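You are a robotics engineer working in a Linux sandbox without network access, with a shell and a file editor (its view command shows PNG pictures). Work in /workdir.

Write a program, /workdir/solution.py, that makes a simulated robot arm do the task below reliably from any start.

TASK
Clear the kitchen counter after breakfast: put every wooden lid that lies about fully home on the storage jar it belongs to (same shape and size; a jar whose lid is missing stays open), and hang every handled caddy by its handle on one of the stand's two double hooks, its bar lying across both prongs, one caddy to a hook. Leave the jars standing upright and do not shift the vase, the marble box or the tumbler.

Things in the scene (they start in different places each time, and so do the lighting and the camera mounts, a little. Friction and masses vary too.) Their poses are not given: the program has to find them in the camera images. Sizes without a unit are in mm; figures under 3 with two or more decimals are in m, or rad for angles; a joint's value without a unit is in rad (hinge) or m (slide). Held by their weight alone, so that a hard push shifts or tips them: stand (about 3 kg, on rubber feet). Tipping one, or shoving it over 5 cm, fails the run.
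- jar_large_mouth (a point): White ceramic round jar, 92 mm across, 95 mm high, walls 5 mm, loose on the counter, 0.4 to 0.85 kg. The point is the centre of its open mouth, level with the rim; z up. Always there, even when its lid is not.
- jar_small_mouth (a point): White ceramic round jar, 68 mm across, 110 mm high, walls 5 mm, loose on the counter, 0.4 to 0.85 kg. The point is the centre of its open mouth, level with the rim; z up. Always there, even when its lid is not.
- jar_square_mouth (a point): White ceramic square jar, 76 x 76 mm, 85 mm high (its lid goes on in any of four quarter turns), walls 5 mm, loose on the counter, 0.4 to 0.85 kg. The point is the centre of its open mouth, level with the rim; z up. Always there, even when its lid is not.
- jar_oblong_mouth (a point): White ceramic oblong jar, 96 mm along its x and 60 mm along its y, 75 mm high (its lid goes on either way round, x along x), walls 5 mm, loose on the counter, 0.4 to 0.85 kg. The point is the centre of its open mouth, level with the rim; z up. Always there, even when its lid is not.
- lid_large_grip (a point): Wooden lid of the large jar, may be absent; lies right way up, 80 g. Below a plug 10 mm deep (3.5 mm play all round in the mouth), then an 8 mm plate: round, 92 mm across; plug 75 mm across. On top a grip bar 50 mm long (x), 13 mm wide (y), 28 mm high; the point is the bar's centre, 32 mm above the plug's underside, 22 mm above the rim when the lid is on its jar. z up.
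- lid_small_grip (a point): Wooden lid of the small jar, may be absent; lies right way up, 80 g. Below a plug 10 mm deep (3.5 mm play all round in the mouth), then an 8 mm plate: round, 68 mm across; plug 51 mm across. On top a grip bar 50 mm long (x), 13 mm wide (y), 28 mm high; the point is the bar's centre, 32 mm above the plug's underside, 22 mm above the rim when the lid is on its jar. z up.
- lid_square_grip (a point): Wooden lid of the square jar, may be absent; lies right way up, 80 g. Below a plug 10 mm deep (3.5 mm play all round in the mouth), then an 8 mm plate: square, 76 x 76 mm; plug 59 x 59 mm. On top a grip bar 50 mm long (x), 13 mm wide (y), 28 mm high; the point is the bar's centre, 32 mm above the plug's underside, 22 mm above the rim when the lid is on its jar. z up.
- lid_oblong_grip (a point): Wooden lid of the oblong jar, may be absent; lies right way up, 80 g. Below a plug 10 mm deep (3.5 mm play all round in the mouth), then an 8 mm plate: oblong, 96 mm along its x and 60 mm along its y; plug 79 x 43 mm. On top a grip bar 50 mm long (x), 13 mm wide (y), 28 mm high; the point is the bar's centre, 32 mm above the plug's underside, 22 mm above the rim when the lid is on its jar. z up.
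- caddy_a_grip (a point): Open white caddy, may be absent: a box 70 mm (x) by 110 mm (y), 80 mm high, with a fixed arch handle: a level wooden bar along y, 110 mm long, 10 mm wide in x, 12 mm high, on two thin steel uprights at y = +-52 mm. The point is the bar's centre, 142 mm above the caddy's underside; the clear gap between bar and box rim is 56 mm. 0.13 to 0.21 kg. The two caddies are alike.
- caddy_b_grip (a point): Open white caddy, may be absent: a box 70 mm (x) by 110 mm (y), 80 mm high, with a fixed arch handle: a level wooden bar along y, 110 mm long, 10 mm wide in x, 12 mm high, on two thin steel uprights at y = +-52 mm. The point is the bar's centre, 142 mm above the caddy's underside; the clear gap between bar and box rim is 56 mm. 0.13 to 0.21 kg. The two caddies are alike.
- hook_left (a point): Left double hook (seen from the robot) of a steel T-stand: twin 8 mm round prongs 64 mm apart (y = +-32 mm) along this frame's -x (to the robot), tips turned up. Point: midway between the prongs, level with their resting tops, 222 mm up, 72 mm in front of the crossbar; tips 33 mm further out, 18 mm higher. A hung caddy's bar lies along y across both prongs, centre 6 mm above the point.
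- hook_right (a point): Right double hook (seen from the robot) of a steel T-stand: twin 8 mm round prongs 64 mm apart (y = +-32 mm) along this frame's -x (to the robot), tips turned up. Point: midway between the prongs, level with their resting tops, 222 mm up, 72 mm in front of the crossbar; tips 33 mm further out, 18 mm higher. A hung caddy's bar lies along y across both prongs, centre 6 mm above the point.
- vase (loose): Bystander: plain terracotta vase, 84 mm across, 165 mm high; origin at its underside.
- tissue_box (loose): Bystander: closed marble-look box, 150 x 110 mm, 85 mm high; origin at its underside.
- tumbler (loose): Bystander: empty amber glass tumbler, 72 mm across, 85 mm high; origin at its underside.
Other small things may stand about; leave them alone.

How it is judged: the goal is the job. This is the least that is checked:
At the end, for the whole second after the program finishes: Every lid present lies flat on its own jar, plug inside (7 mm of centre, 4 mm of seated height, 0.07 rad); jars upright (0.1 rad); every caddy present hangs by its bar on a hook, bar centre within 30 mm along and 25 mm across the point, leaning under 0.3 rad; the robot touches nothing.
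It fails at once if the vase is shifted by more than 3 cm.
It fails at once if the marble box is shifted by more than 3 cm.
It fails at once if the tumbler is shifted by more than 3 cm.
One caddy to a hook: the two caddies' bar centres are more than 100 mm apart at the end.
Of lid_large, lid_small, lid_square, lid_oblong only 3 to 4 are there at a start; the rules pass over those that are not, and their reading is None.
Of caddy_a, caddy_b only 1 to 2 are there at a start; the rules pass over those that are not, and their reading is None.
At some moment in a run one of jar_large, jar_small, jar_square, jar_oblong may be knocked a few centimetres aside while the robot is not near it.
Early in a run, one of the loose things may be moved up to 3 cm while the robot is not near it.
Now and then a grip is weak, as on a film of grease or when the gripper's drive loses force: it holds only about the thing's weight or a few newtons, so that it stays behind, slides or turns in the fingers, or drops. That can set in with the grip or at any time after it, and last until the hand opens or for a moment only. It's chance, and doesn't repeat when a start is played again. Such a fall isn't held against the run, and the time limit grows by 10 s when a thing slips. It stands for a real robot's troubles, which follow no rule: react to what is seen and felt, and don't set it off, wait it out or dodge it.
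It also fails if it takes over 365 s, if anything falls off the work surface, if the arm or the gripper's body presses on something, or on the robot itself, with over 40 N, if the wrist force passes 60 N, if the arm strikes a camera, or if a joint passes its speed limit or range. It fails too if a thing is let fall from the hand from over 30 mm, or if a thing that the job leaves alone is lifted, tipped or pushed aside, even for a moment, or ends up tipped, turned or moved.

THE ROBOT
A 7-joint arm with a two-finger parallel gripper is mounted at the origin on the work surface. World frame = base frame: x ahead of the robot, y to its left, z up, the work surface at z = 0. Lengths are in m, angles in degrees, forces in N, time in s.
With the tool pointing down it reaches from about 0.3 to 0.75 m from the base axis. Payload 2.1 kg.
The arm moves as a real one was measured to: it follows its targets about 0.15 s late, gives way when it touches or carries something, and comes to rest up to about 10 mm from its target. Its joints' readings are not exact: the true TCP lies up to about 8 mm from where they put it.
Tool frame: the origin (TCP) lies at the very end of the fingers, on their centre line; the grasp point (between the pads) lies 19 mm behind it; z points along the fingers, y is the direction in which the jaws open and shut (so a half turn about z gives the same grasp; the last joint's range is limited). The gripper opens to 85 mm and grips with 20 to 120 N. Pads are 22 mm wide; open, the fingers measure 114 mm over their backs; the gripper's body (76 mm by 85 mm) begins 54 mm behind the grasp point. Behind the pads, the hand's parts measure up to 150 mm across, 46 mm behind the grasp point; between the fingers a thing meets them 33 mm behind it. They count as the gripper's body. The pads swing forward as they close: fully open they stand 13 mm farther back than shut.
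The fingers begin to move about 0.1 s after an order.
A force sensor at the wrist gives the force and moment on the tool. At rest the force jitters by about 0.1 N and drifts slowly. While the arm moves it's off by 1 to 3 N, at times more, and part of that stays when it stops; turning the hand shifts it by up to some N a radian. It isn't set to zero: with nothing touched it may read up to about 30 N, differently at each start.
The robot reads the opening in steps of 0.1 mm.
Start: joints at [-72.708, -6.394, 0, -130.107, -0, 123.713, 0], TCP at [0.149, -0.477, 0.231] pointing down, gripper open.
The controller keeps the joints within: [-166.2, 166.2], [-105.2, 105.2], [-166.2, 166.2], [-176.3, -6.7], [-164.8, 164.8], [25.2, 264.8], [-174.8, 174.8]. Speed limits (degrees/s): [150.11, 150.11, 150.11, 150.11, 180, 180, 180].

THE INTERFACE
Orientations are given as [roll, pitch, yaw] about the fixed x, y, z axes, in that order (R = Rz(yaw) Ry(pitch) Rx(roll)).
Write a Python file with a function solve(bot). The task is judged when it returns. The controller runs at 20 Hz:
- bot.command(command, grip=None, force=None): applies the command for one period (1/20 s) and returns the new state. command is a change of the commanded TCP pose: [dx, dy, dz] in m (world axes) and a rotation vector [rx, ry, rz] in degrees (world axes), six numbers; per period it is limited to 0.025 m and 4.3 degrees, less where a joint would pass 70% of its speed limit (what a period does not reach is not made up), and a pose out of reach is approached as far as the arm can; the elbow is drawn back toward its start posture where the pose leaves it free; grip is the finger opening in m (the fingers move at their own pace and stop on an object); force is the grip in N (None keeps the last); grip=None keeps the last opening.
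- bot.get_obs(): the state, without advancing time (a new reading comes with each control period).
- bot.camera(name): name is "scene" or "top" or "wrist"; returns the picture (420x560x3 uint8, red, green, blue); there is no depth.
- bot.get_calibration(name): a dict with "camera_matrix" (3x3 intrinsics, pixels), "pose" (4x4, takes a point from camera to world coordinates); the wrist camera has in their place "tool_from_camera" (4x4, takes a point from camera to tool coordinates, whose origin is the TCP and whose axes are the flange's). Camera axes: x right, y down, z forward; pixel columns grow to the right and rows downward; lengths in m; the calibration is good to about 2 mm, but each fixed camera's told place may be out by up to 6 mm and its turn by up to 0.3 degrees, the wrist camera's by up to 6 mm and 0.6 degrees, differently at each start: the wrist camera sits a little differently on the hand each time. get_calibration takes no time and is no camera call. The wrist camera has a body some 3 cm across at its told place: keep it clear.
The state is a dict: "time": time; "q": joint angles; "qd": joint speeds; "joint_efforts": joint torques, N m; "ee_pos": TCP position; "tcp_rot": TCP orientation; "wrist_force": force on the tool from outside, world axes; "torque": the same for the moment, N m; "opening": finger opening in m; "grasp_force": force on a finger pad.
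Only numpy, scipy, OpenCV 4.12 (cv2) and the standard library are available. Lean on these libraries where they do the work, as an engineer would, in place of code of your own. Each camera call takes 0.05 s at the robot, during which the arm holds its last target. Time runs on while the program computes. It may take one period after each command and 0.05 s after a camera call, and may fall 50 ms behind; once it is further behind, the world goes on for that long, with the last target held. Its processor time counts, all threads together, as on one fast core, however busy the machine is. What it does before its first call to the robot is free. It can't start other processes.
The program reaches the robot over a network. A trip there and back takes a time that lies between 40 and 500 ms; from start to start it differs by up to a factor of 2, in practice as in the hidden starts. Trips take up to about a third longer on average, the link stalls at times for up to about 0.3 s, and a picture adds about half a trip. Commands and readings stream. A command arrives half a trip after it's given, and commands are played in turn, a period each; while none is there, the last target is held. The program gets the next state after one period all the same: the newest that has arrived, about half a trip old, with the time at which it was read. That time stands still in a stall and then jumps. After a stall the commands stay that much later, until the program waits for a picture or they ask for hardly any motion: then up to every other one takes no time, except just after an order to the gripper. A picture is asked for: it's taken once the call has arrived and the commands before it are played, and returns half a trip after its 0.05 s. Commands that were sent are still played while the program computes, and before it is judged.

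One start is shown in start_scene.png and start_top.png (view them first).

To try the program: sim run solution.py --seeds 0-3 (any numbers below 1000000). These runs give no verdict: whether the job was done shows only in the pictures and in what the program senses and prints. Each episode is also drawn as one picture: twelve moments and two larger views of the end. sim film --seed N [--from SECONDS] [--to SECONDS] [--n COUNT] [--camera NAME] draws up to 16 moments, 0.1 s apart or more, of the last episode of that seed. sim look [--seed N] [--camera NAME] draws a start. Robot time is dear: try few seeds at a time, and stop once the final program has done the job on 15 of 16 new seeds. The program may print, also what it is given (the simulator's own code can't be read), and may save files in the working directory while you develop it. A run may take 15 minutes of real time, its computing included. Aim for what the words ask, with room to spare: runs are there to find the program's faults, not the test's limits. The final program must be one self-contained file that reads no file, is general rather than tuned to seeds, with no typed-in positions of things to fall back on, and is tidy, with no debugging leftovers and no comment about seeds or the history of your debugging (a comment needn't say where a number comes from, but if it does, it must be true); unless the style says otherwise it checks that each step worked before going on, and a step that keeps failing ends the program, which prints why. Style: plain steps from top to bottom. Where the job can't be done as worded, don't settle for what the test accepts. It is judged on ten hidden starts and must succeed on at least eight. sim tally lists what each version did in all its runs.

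View /workdir/start_scene.png

View /workdir/start_top.png

```bash
cd /workdir; ls -la; sim --help; sim run --help; sim look --help; sim film --help; nproc; python3 -c "import cv2,scipy,numpy;print(cv2.__version__,scipy.__version__,numpy.__version__)"; pip list 2>/dev/null
```

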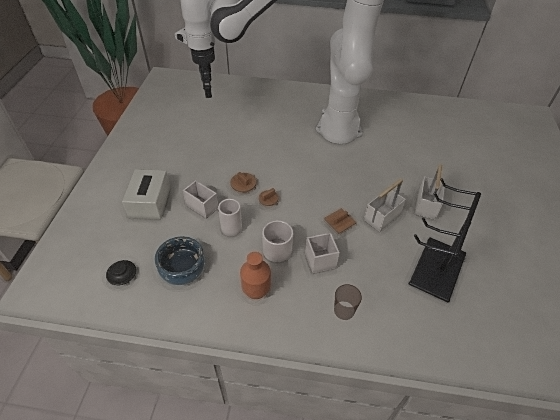

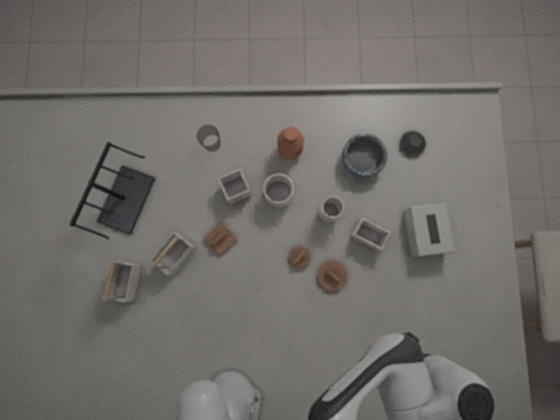

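```text
total 604
drwxr-xr-x  3 agent agent   4096 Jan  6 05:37 .
drwxr-xr-x 23 root  root    4096 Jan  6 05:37 ..
drwxr-xr-x  2 agent agent   4096 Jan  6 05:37 pics
-rw-r--r--  1 agent agent 305983 Jan  1  1970 start_scene.png
-rw-r--r--  1 agent agent 295269 Jan  1  1970 start_top.png
usage: sim [-h] {run,look,film,tally} ...

positional arguments:
  {run,look,film,tally}

options:
  -h, --help            show this help message and exit
usage: sim run [-h] [--seeds SEEDS] [--film] program

positional arguments:
  program

options:
  -h, --help     show this help message and exit
  --seeds SEEDS
  --film
usage: sim look [-h] [--seed SEED] [--camera CAMERA]

options:
  -h, --help       show this help message and exit
  --seed SEED
  --camera CAMERA
usage: sim film [-h] [--seed SEED] [--from START] [--to STOP] [--n N]
                [--camera CAMERA]

options:
  -h, --help       show this help message and exit
  --seed SEED
  --from START
  --to STOP
  --n N
  --camera CAMERA
4
4.12.0 1.16.1 2.3.5
```

```bash
cd /workdir; ls pics; for s in 1 2 3 4 5 6; do sim look --seed $s --camera top; done; sim look --seed 1 --camera wrist; sim look --seed 1; sim tally; ls pics
```

```text
picture: /workdir/pics/look_1.png
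picture: /workdir/pics/look_2.png
picture: /workdir/pics/look_3.png
picture: /workdir/pics/look_4.png
picture: /workdir/pics/look_5.png
picture: /workdir/pics/look_6.png
picture: /workdir/pics/look_7.png
picture: /workdir/pics/look_8.png
no runs yet
look_1.png
look_2.png
look_3.png
look_4.png
look_5.png
look_6.png
look_7.png
look_8.png
```

```bash
cd /workdir; python3 -c "
import cv2,numpy as np
im=[cv2.imread(f'pics/look_{i}.png') for i in range(1,9)]
print([i.shape for i in im])
cv2.imwrite('m.png',np.vstack([np.hstack(im[0:3]),np.hstack(im[3:6])]))
"
```

View /workdir/m.png

View /workdir/pics/look_7.png

```text
[(420, 560, 3), (420, 560, 3), (420, 560, 3), (420, 560, 3), (420, 560, 3), (420, 560, 3), (420, 560, 3), (420, 560, 3)]
```

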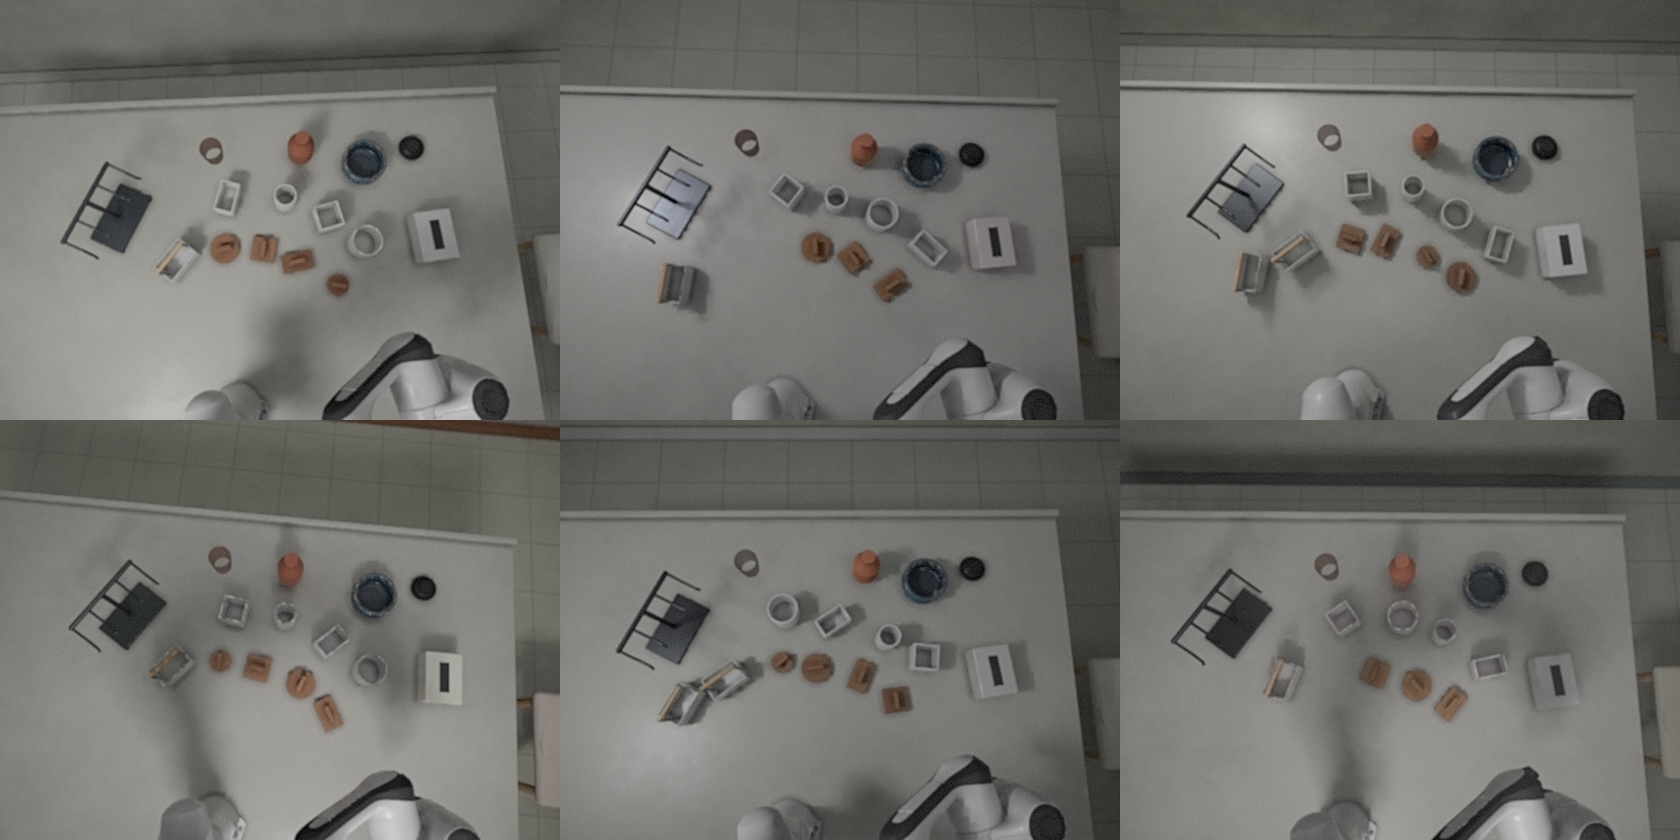

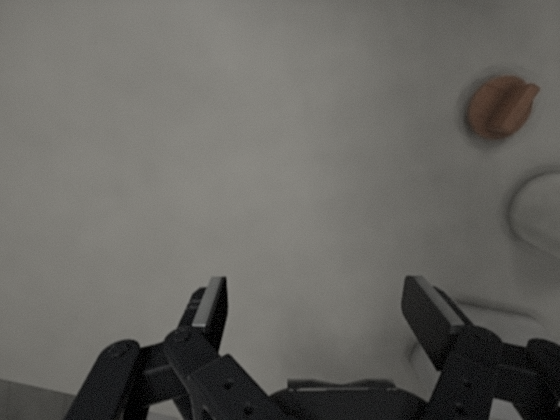

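```bash
cd /workdir; mkdir -p d; cat > p0.py <<'E'
import numpy as np, pickle, time
def solve(bot):
    np.set_printoptions(precision=4,suppress=True)
    o=bot.get_obs(); print(o)
    D={}
    for n in ('scene','top','wrist'):
        c=bot.get_calibration(n); print(n,c)
        D[n]=(c,[bot.camera(n) for _ in range(3)])
        print(bot.get_obs()['time'])
    D['obs']=o
    pickle.dump(D,open('d/p0_%d.pkl'%(abs(hash(D['top'][1][0].tobytes()))%100000),'wb'))
E
sim run p0.py --seeds 0-1; ls d pics
```

```text
seed 0: ran (4.46 s)
  peaks (forces smoothed over 0.04 s; joint_speed as a share of its limit): {'wrist_N': 0.06, 'joint_speed': 0.0}
  printed:
    {'time': 0.0, 'q': array([ -72.7097,   -6.4367,    0.0027, -130.1604,   -0.    ,  123.7028,
              0.0027]), 'qd': array([-0.0937, -0.0475, -0.0801, -0.0024,  0.0453,  0.1487, -0.0081]), 'joint_efforts': array([ -0.0176, -26.7318,  -0.0901,  22.9261,   0.6604,   2.4249,
            -0.0129]), 'ee_pos': array([ 0.1485, -0.4771,  0.2312]), 'tcp_rot': array([179.9997,   0.0209, -72.7097]), 'wrist_force': array([  3.7639,   7.3184, -12.2638]), 'torque': array([ 0.2363, -0.0084,  0.0655]), 'grasp_force': 0.0, 'opening': 0.085386}
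    scene {'camera_matrix': array([[423.1388,   0.    , 280.6031],
           [  0.    , 423.1388, 209.4475],
           [  0.    ,   0.    ,   1.    ]]), 'pose': array([[-0.1072,  0.7596, -0.6415,  1.3732],
           [ 0.9942,  0.086 , -0.0643, -0.0575],
           [ 0.0064, -0.6447, -0.7644,  1.1125],
           [ 0.    ,  0.    ,  0.    ,  1.    ]])}
    0.925
    top {'camera_matrix': array([[405.9556,   0.    , 279.0719],
           [  0.    , 405.9556, 205.0053],
           [  0.    ,   0.    ,   1.    ]]), 'pose': array([[-0.0073, -0.9817,  0.1904,  0.3556],
           [-1.    ,  0.0068, -0.0031, -0.1527],
           [ 0.0017, -0.1904, -0.9817,  1.2681],
           [ 0.    ,  0.    ,  0.    ,  1.    ]])}
    1.975
    wrist {'camera_matrix': array([[305.1242,   0.    , 278.5871],
           [  0.    , 305.1242, 210.0226],
           [  0.    ,   0.    ,   1.    ]]), 'tool_from_camera': array([[-0.0003,  0.9463,  0.3233, -0.0831],
           [-1.    , -0.0004,  0.0001,  0.0208],
           [ 0.0003, -0.3233,  0.9463, -0.1423],
           [ 0.    ,  0.    ,  0.    ,  1.    ]])}
    3.0583
seed 1: ran (4.61 s)
  peaks (forces smoothed over 0.04 s; joint_speed as a share of its limit): {'wrist_N': 0.06, 'joint_speed': 0.0}
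  printed:
    {'time': 0.0, 'q': array([ -72.708 ,   -6.4352,    0.0003, -130.1621,    0.0005,  123.7073,
             -0.0007]), 'qd': array([-0.0798, -0.0122,  0.1013,  0.0799,  0.0573,  0.0765,  0.0191]), 'joint_efforts': array([ -0.0152, -26.7135,  -0.0813,  22.9478,   0.6767,   2.4319,
            -0.0132]), 'ee_pos': array([ 0.1485, -0.4771,  0.2312]), 'tcp_rot': array([-179.9996,    0.0196,  -72.7073]), 'wrist_force': array([ 1.1131, -6.9168, -3.1608]), 'torque': array([ 0.0191, -0.0131,  0.0178]), 'grasp_force': 0.0, 'opening': 0.085386}
    scene {'camera_matrix': array([[423.1388,   0.    , 280.6031],
           [  0.    , 423.1388, 209.4475],
           [  0.    ,   0.    ,   1.    ]]), 'pose': array([[-0.0716,  0.7528, -0.6543,  1.376 ],
           [ 0.9974,  0.0587, -0.0416, -0.0789],
           [ 0.0071, -0.6556, -0.7551,  1.0741],
           [ 0.    ,  0.    ,  0.    ,  1.    ]])}
    0.9167
    top {'camera_matrix': array([[405.9556,   0.    , 279.0719],
           [  0.    , 405.9556, 205.0053],
           [  0.    ,   0.    ,   1.    ]]), 'pose': array([[-0.0419, -0.9792,  0.1985,  0.3381],
           [-0.9991,  0.0429,  0.0007, -0.1422],
           [-0.0092, -0.1982, -0.9801,  1.2892],
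           [ 0.    ,  0.    ,  0.    ,  1.    ]])}
    2.025
    wrist {'camera_matrix': array([[305.1242,   0.    , 278.5871],
           [  0.    , 305.1242, 210.0226],
           [  0.    ,   0.    ,   1.    ]]), 'tool_from_camera': array([[-0.0003,  0.9463,  0.3233, -0.0831],
           [-1.    , -0.0004,  0.0001,  0.0208],
           [ 0.0003, -0.3233,  0.9463, -0.1423],
           [ 0.    ,  0.    ,  0.    ,  1.    ]])}
    3.2083
2 run
d:
p0_68305.pkl
p0_74004.pkl

pics:
look_1.png
look_2.png
look_3.png
look_4.png
look_5.png
look_6.png
look_7.png
look_8.png
```

```bash
cd /workdir; cat > p1.py <<'E'
import numpy as np, pickle, os, glob
from scipy.spatial.transform import Rotation as Rot
def down(y): return Rot.from_euler('xyz',[180,0,y],degrees=True)
def solve(bot):
    np.set_printoptions(precision=4,suppress=True)
    o=bot.get_obs()
    D={'log':[],'w':[]}
    for n in ('scene','top'):
        D[n]=(bot.get_calibration(n),[bot.camera(n) for _ in range(2)])
    D['wc']=bot.get_calibration('wrist')
    S={'p':o['ee_pos'].copy(),'R':Rot.from_euler('xyz',o['tcp_rot'],degrees=True)}
    def step(p,R,g=None):
        o=bot.command(np.r_[p-S['p'],(R*S['R'].inv()).as_rotvec(degrees=True)],grip=g)
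        S['p'],S['R']=p,R; D['log'].append((p,R.as_matrix(),o)); return o
    def go(r,a,z,dy=0,g=None,wait=20):
        p=np.array([r*np.cos(np.radians(a)),r*np.sin(np.radians(a)),z]);R=down(a+dy)
        p0,R0=S['p'],S['R'];rv=(R*R0.inv()).as_rotvec()
        n=int(max(np.linalg.norm(p-p0)/.18,np.linalg.norm(rv)/.8,.5)*20)
        for i in range(1,n+1):
            s=.5-.5*np.cos(np.pi*i/n); step(p0+s*(p-p0),Rot.from_rotvec(rv*s)*R0,g)
        for i in range(wait): o=step(p,R)
        im=bot.camera('wrist'); o=bot.get_obs(); D['w'].append((o,im))
        print(o['time'],(o['ee_pos']-p)*1e3,(Rot.from_euler('xyz',o['tcp_rot'],degrees=True)*R.inv()).as_rotvec(degrees=True),o['wrist_force'],o['opening'])
    go(.48,-60,.33,wait=0)
    for a in (-25,0,25,45,65): go(.48,a,.33)
    go(.58,45,.33,80)
    go(.55,15,.33,0,g=0.)
    go(.58,12,.2,0,g=0.)
    go(.58,-3,.2,0,g=0.045)
    go(.58,-3,.2,80)
    go(.58,-3,.2,-80)
    go(.58,-20,.2,0)
    go(.45,-10,.15,0)
    go(.453,-10,.15,0)
    go(.456,-10,.15,0)
    go(.45,10,.15,0)
    pickle.dump(D,open('d/p1_%d.pkl'%int(D['top'][0]['pose'][0,3]*1e5),'wb'))
E
sim run p1.py --seeds 3-4; ls d pics
```

```text
seed 3: ran (45.83 s)
  peaks (forces smoothed over 0.04 s; joint_speed as a share of its limit): {'wrist_N': 2.22, 'joint_speed': 0.51}
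  printed:
    2.2833 [ 0.9188 -3.8179 -0.5572] [-1.5531  0.3888 -0.3651] [4.438  0.4232 0.9261] 0.085386
    5.2167 [-2.1741  2.5403 -0.7966] [ 0.2751 -0.3205 -0.4829] [ 2.9606 -0.0912  0.0268] 0.085386
    7.775 [-2.3848  0.7472 -0.5949] [ 0.3292 -0.2069 -0.4269] [ 2.8713 -0.3491  0.0125] 0.085386
    10.2667 [-2.4721 -0.3957 -0.5053] [ 0.4897 -0.0207 -0.4395] [ 2.8696 -0.4237  0.1309] 0.085386
    12.5333 [-1.8324 -0.5771  0.0768] [ 0.6055  0.1893 -0.4125] [ 2.6944 -0.3848  0.1418] 0.085386
    14.8083 [-1.5331 -0.8855  0.2202] [ 0.5478  0.4346 -0.3684] [ 2.6474 -0.5108  0.0394] 0.085386
    17.5917 [-0.881   1.3666 -1.6342] [ 1.0904 -0.3758 -0.8208] [ 2.9433 -0.695   0.0547] 0.085386
    21.35 [-3.0226  0.527  -2.1027] [0.4953 0.4859 0.7975] [2.7541 0.0081 0.0375] 0.0
    23.4333 [-1.5311 -3.1573 -3.6965] [-0.9566  0.8912  0.5812] [ 3.0457 -0.0989  0.0237] 0.0
    25.575 [-2.3614 -2.2957 -3.28  ] [-0.6579  1.0713  0.6569] [2.9093 0.049  0.108 ] 0.044954
    28.6 [-2.0741  2.0725 -3.9152] [ 0.5158  1.0652 -0.9382] [ 2.7487 -0.7703  0.1689] 0.044954
    33.4167 [-2.1144 -0.8878 -3.534 ] [-0.1714  1.0572  0.9059] [ 3.5523 -0.1631  0.2172] 0.044954
    36.125 [-3.202   1.6248 -2.706 ] [ 0.2182  1.017  -0.7369] [3.145  0.1152 0.2602] 0.044954
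    38.5167 [-0.5462  0.0817 -3.3298] [ 0.5789  1.4957 -0.8495] [ 3.0596 -0.0661  0.251 ] 0.044954
    40.375 [-2.2465  1.2226 -3.0143] [ 0.5358  1.2726 -0.7405] [ 3.0101 -0.0487  0.2453] 0.044954
    42.225 [-3.7697  1.6    -2.2155] [ 0.5268  1.0451 -0.7376] [ 2.9752 -0.046   0.1267] 0.044954
    44.4333 [-1.4963 -1.8948 -3.0648] [-0.5427  1.2076 -0.5516] [ 2.8787 -0.0386  0.1909] 0.044954
seed 4: ran (45.13 s, 0.05 s of it while the program computed)
  peaks (forces smoothed over 0.04 s; joint_speed as a share of its limit): {'wrist_N': 1.91, 'joint_speed': 0.51}
  printed:
    2.15 [ 0.5984 -3.3735  0.2685] [-1.6407  0.3668 -0.3749] [-7.8336  0.3128 -1.5528] 0.085386
    5.225 [-2.0769  2.4444 -0.75  ] [ 0.2573 -0.3337 -0.4313] [-7.5476 -1.0555 -2.7404] 0.085386
    7.7083 [-2.3245  0.7919 -0.5683] [ 0.3558 -0.2241 -0.4369] [-7.0661 -1.1459 -2.5126] 0.085386
    10.175 [-2.5059 -0.327  -0.548 ] [ 0.5015 -0.0258 -0.4371] [-6.791  -0.9982 -2.5148] 0.085386
    12.3 [-1.7037 -0.6032  0.0793] [ 0.5802  0.1415 -0.4277] [-6.6125 -0.6111 -2.7935] 0.085386
    14.5333 [-1.4194 -0.8877  0.1754] [ 0.5377  0.4029 -0.3863] [-6.2881 -0.2155 -2.3577] 0.085386
    17.1583 [-0.8807  1.3706 -1.6296] [ 1.0906 -0.3739 -0.8214] [-7.0514  0.7687 -2.5807] 0.085386
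    20.8 [-3.0147  0.5349 -2.1298] [0.4988 0.4902 0.7937] [-6.9469 -0.9503 -2.5533] 0.0
    22.875 [-1.5918 -3.1513 -3.7352] [-0.9583  0.9027  0.5771] [-6.9922 -1.0403 -2.6009] 0.0
    24.9583 [-2.3953 -2.2876 -3.3015] [-0.6613  1.0799  0.6573] [-7.2975 -1.1543 -2.6909] 0.044954
    27.95 [-2.0963  2.0809 -3.903 ] [ 0.5174  1.0699 -0.9463] [-6.3761 -0.0601 -2.4663] 0.044954
    32.7333 [-2.1448 -0.8959 -3.541 ] [-0.1699  1.0656  0.9008] [-8.4826 -0.3846 -2.5691] 0.044954
    35.5583 [-3.1616  1.6572 -2.6443] [ 0.2157  1.0157 -0.7404] [-7.6325 -1.2495 -2.6612] 0.044954
    37.9083 [-1.1023  1.7224 -1.9748] [ 0.5252  1.3874 -0.6519] [-7.3892 -1.1427 -2.8199] 0.044954
    39.75 [-3.1203  1.3612 -1.6755] [ 0.5055  1.1664 -0.7519] [-7.3956 -1.0181 -2.8203] 0.044954
    41.5667 [-4.6996  1.7504 -0.9632] [ 0.5017  0.9341 -0.7518] [-7.4135 -1.1805 -2.6872] 0.044954
    43.6833 [-2.0207 -2.0579 -3.3997] [-0.5649  1.2751 -0.5613] [-6.9778 -0.9311 -2.6982] 0.044954
seed 3 drawn, picture: /workdir/pics/film_4_3.png
seed 4 drawn, picture: /workdir/pics/film_4_4.png
2 run
d:
p0_68305.pkl
p0_74004.pkl
p1_33912.pkl
p1_36252.pkl

pics:
film_4_3.png
film_4_4.png
look_1.png
look_2.png
look_3.png
look_4.png
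look_5.png
look_6.png
look_7.png
look_8.png
```

```bash
cd /workdir; cat > show.py <<'E'
import cv2,numpy as np
def sheet(ims,fn,cols=3,gain=1.4):
    ims=[cv2.convertScaleAbs(i[...,::-1],alpha=gain) for i in ims]
    while len(ims)%cols: ims.append(ims[0]*0)
    cv2.imwrite(fn,np.vstack([np.hstack(ims[i:i+cols]) for i in range(0,len(ims),cols)]))
E
python3 -c "
import pickle;from show import *
for f,n in (('d/p1_33912.pkl','a'),('d/p1_36252.pkl','b')):
    D=pickle.load(open(f,'rb'));w=[i for o,i in D['w']]
    sheet([w[i] for i in (1,2,3,4,5,6,8,9,10,12,13,16)],n+'.png')
"
```

View /workdir/a.png

View /workdir/b.png

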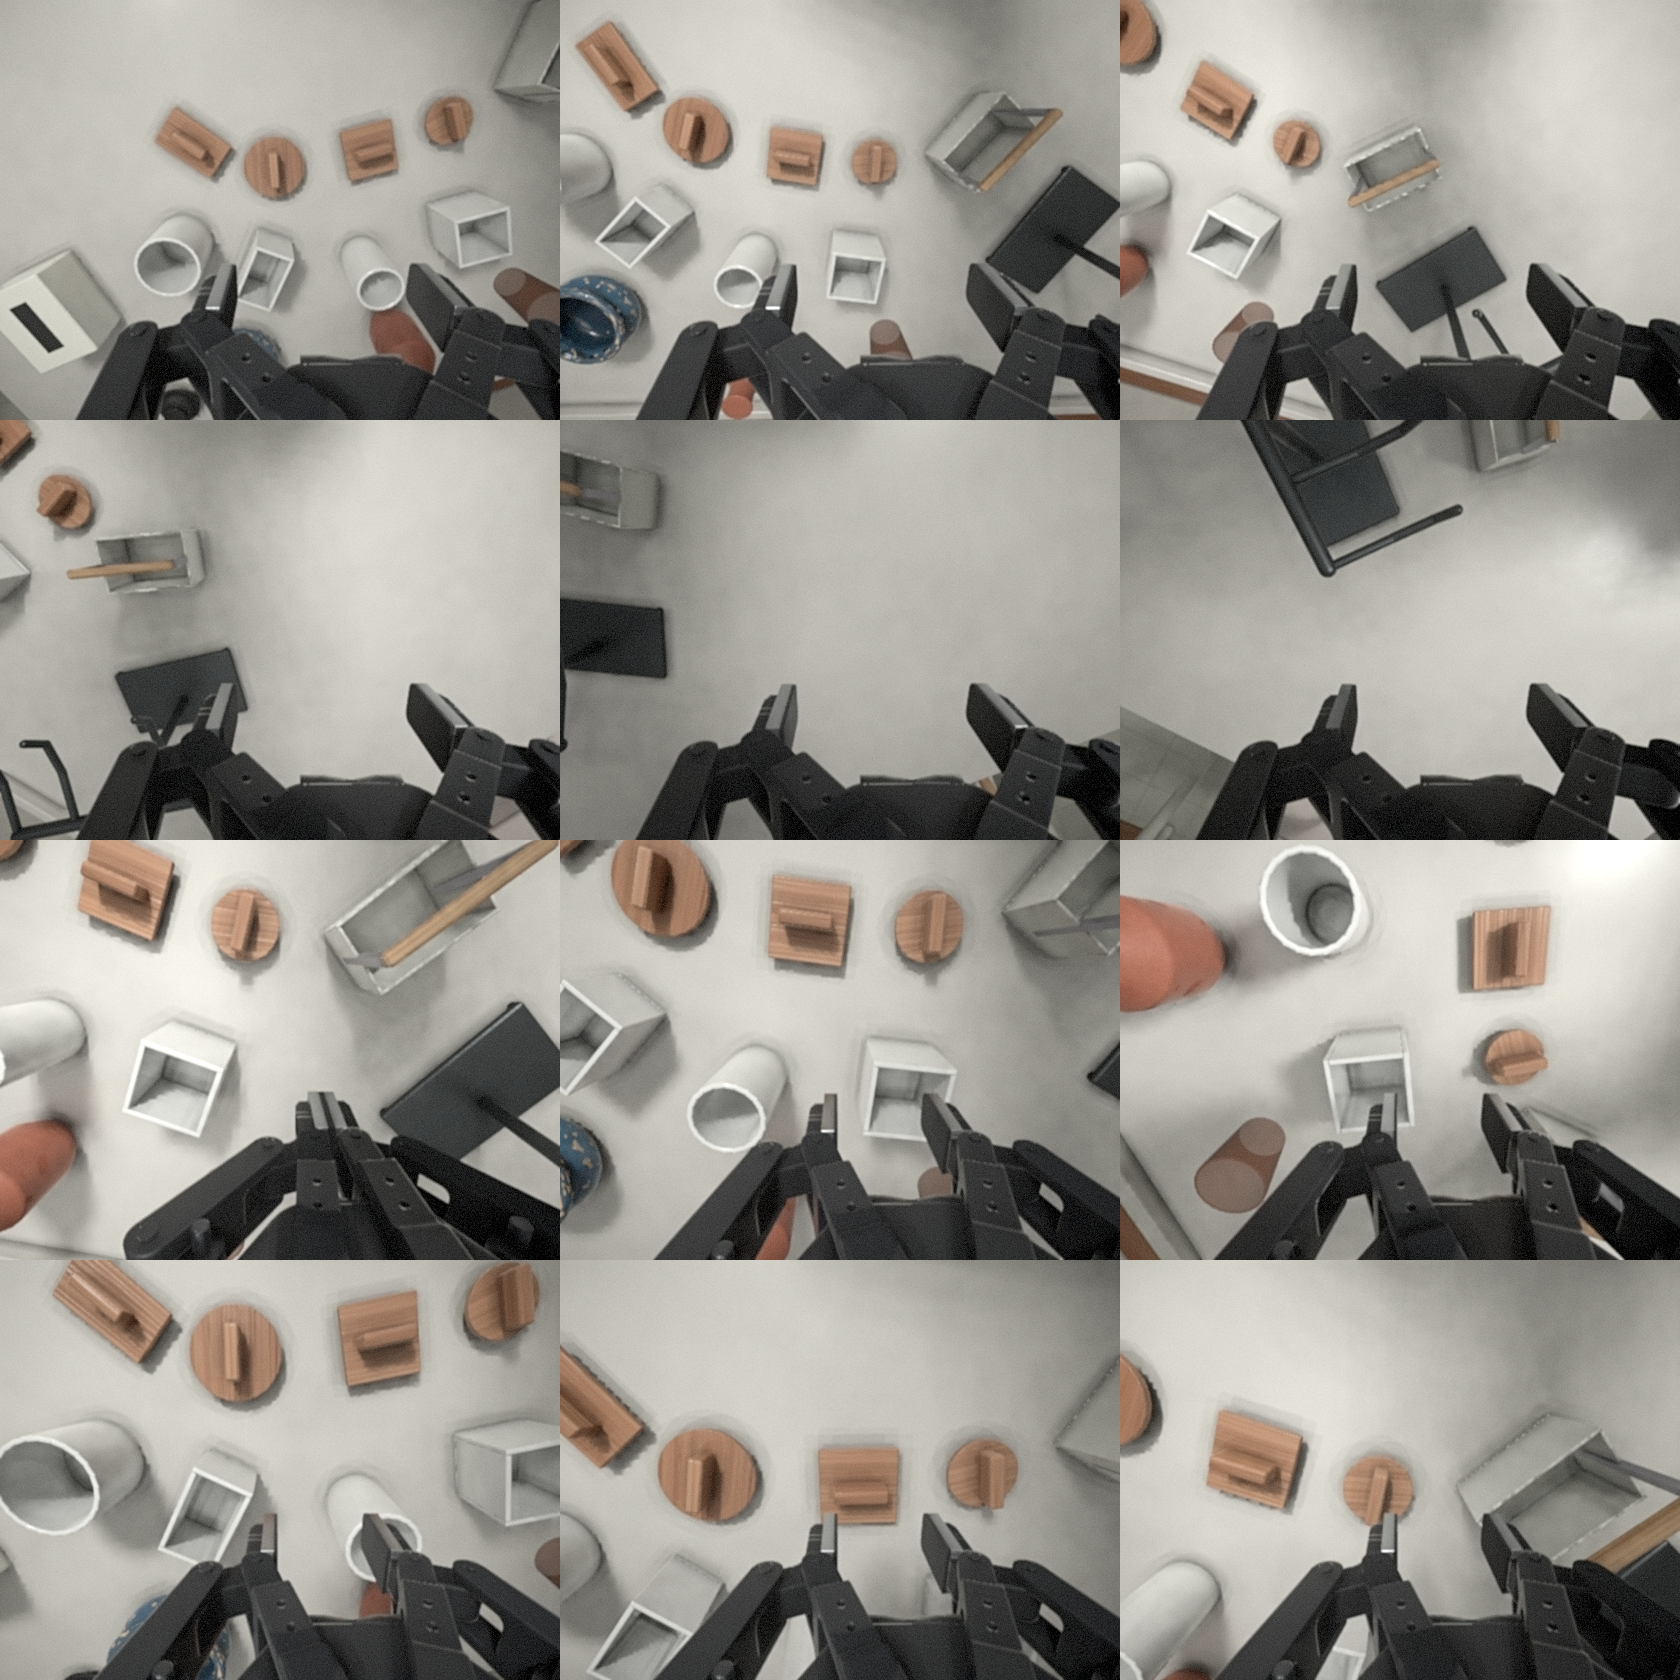

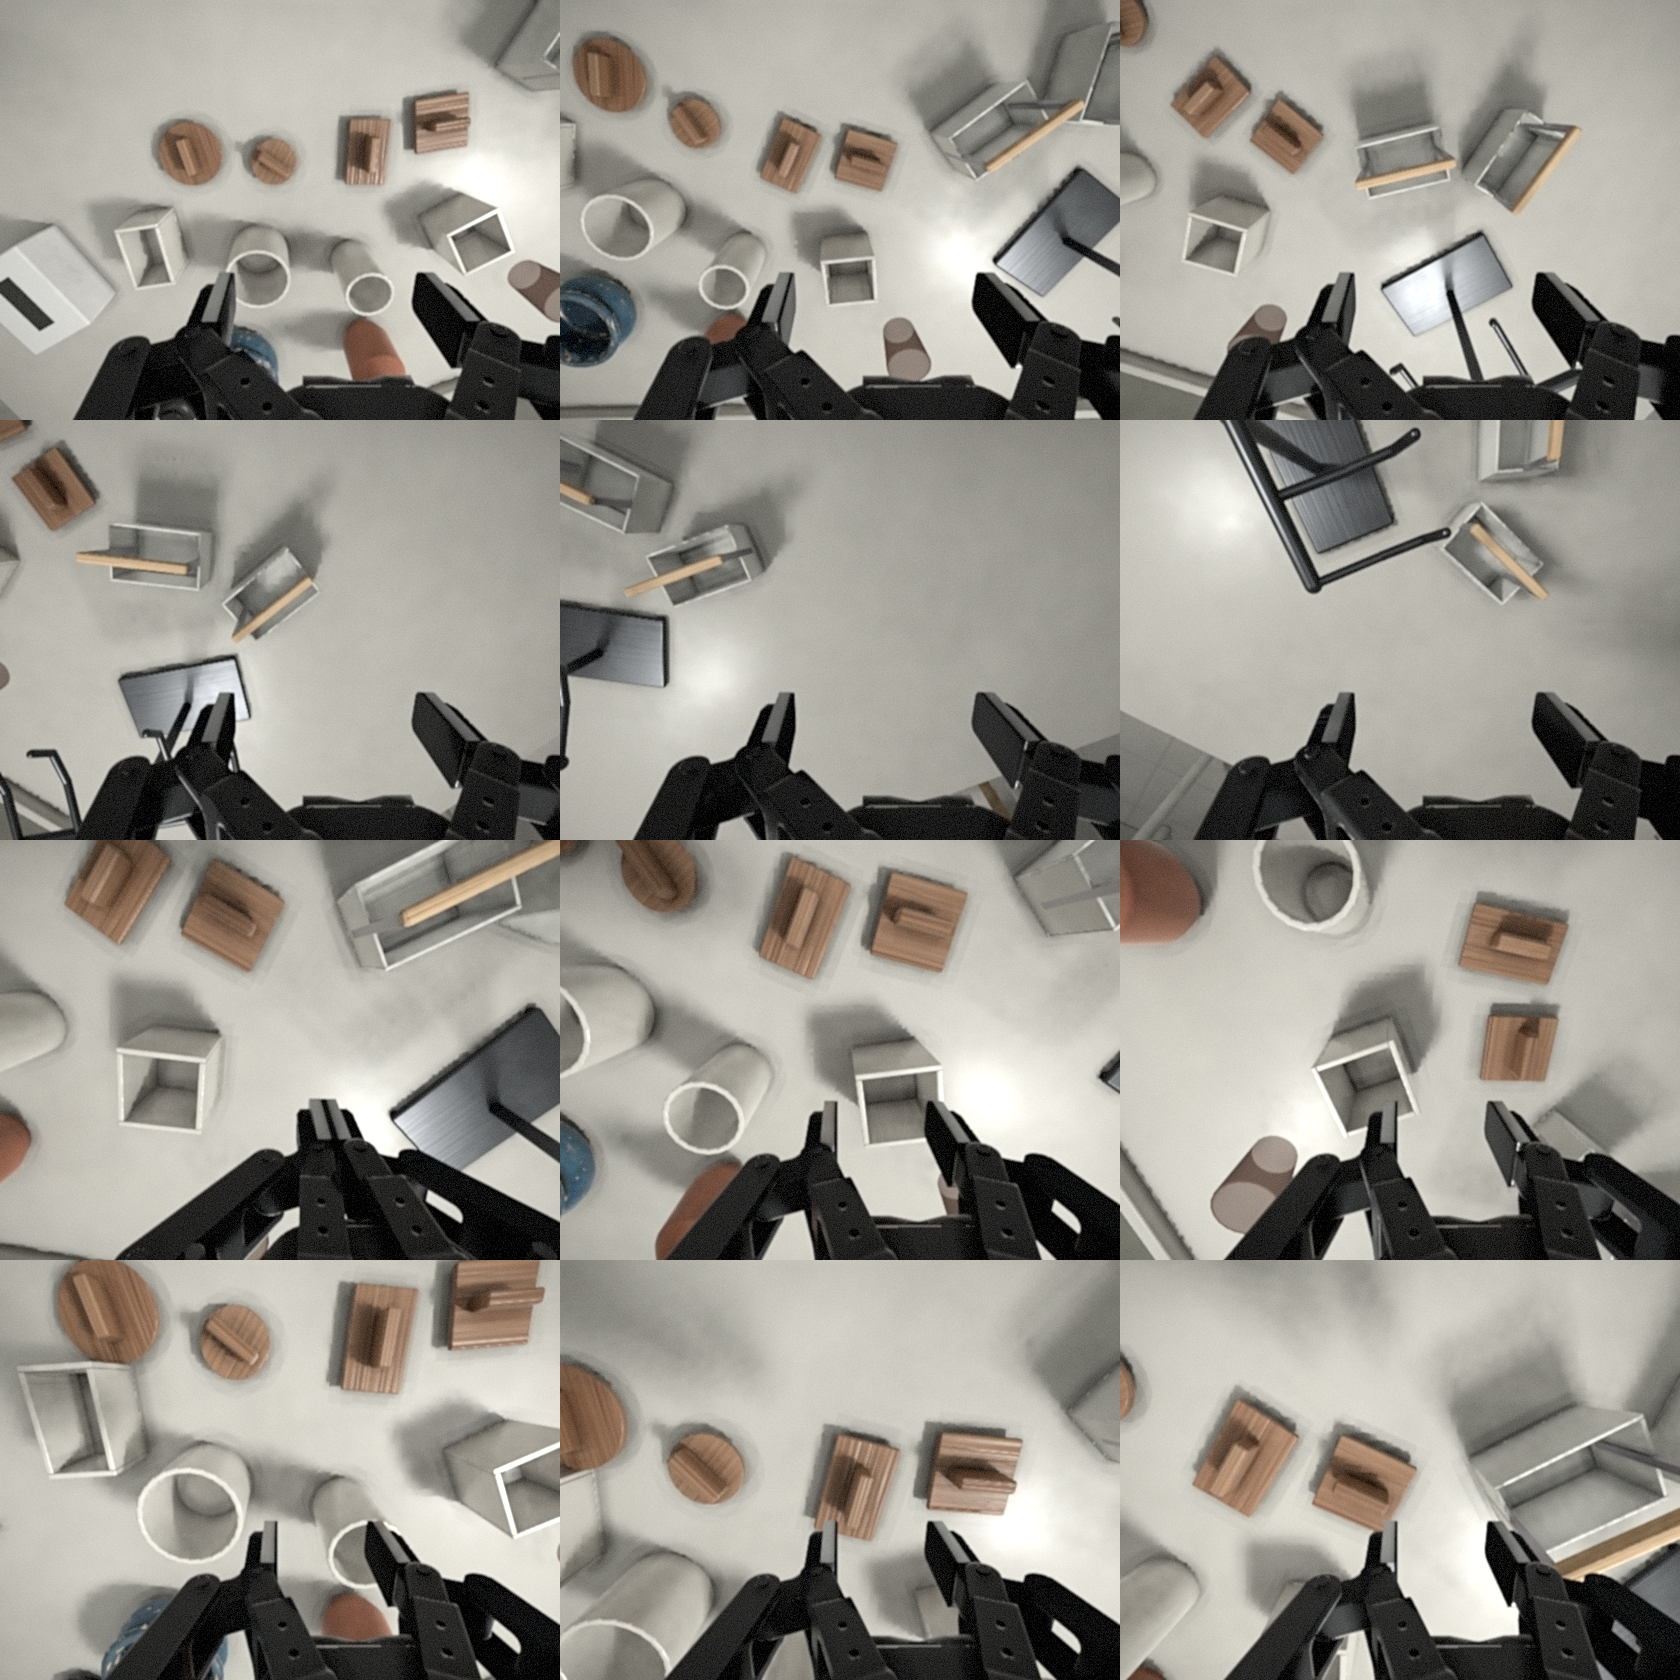

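```bash
cd /workdir; cat > p0.py <<'E'
import numpy as np, pickle
def solve(bot):
    D={}
    for n in ('scene','top','wrist'):
        D[n]=(bot.get_calibration(n),[bot.camera(n) for _ in range(1 if n=='wrist' else 2)])
    D['obs']=bot.get_obs()
    pickle.dump(D,open('d/p0_%d.pkl'%int(D['top'][0]['pose'][0,3]*1e5),'wb'))
E
sim run p0.py --seeds 5-16 | grep -v peaks; python3 -c "
import pickle,glob;from show import *
fs=sorted(glob.glob('d/p*.pkl'))
Ds=[pickle.load(open(f,'rb')) for f in fs]
sheet([cv2.resize(D['scene'][1][0][120:340,100:520],None,fx=2,fy=2,interpolation=cv2.INTER_CUBIC) for D in Ds[:8]],'a.png',2)
L=[]
for D in Ds[-2:]:
    print(D['wc'])
    for i in (5,8,9): L.append(cv2.resize(D['w'][i][1][230:370,170:470],None,fx=3,fy=3,interpolation=cv2.INTER_CUBIC))
sheet([L[i] for i in (0,3,1,4,2,5)],'b.png',2,1.8)
"
```

View /workdir/a.png

View /workdir/b.png

```text
seed 5: ran (2.88 s)
seed 6: ran (3.13 s)
seed 7: ran (3.25 s)
seed 8: ran (2.47 s)
seed 9: ran (3.12 s)
seed 10: ran (2.58 s)
seed 11: ran (3.2 s)
seed 12: ran (2.88 s)
seed 13: ran (2.86 s)
seed 14: ran (3.15 s)
seed 15: ran (2.51 s)
seed 16: ran (2.77 s)
12 run
{'camera_matrix': array([[305.12420063,   0.        , 278.58710965],
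       [  0.        , 305.12420063, 210.02255342],
       [  0.        ,   0.        ,   1.        ]]), 'tool_from_camera': array([[-3.32434195e-04,  9.46305574e-01,  3.23273337e-01,
        -8.31449412e-02],
       [-9.99999913e-01, -3.96495264e-04,  1.32307577e-04,
         2.08058758e-02],
       [ 2.53379744e-04, -3.23273264e-01,  9.46305623e-01,
        -1.42307588e-01],
       [ 0.00000000e+00,  0.00000000e+00,  0.00000000e+00,
         1.00000000e+00]])}
{'camera_matrix': array([[305.12420063,   0.        , 278.58710965],
       [  0.        , 305.12420063, 210.02255342],
       [  0.        ,   0.        ,   1.        ]]), 'tool_from_camera': array([[-3.32434195e-04,  9.46305574e-01,  3.23273337e-01,
        -8.31485805e-02],
       [-9.99999913e-01, -3.96495264e-04,  1.32307577e-04,
         2.08043588e-02],
       [ 2.53379744e-04, -3.23273264e-01,  9.46305623e-01,
        -1.42309147e-01],
       [ 0.00000000e+00,  0.00000000e+00,  0.00000000e+00,
         1.00000000e+00]])}
```

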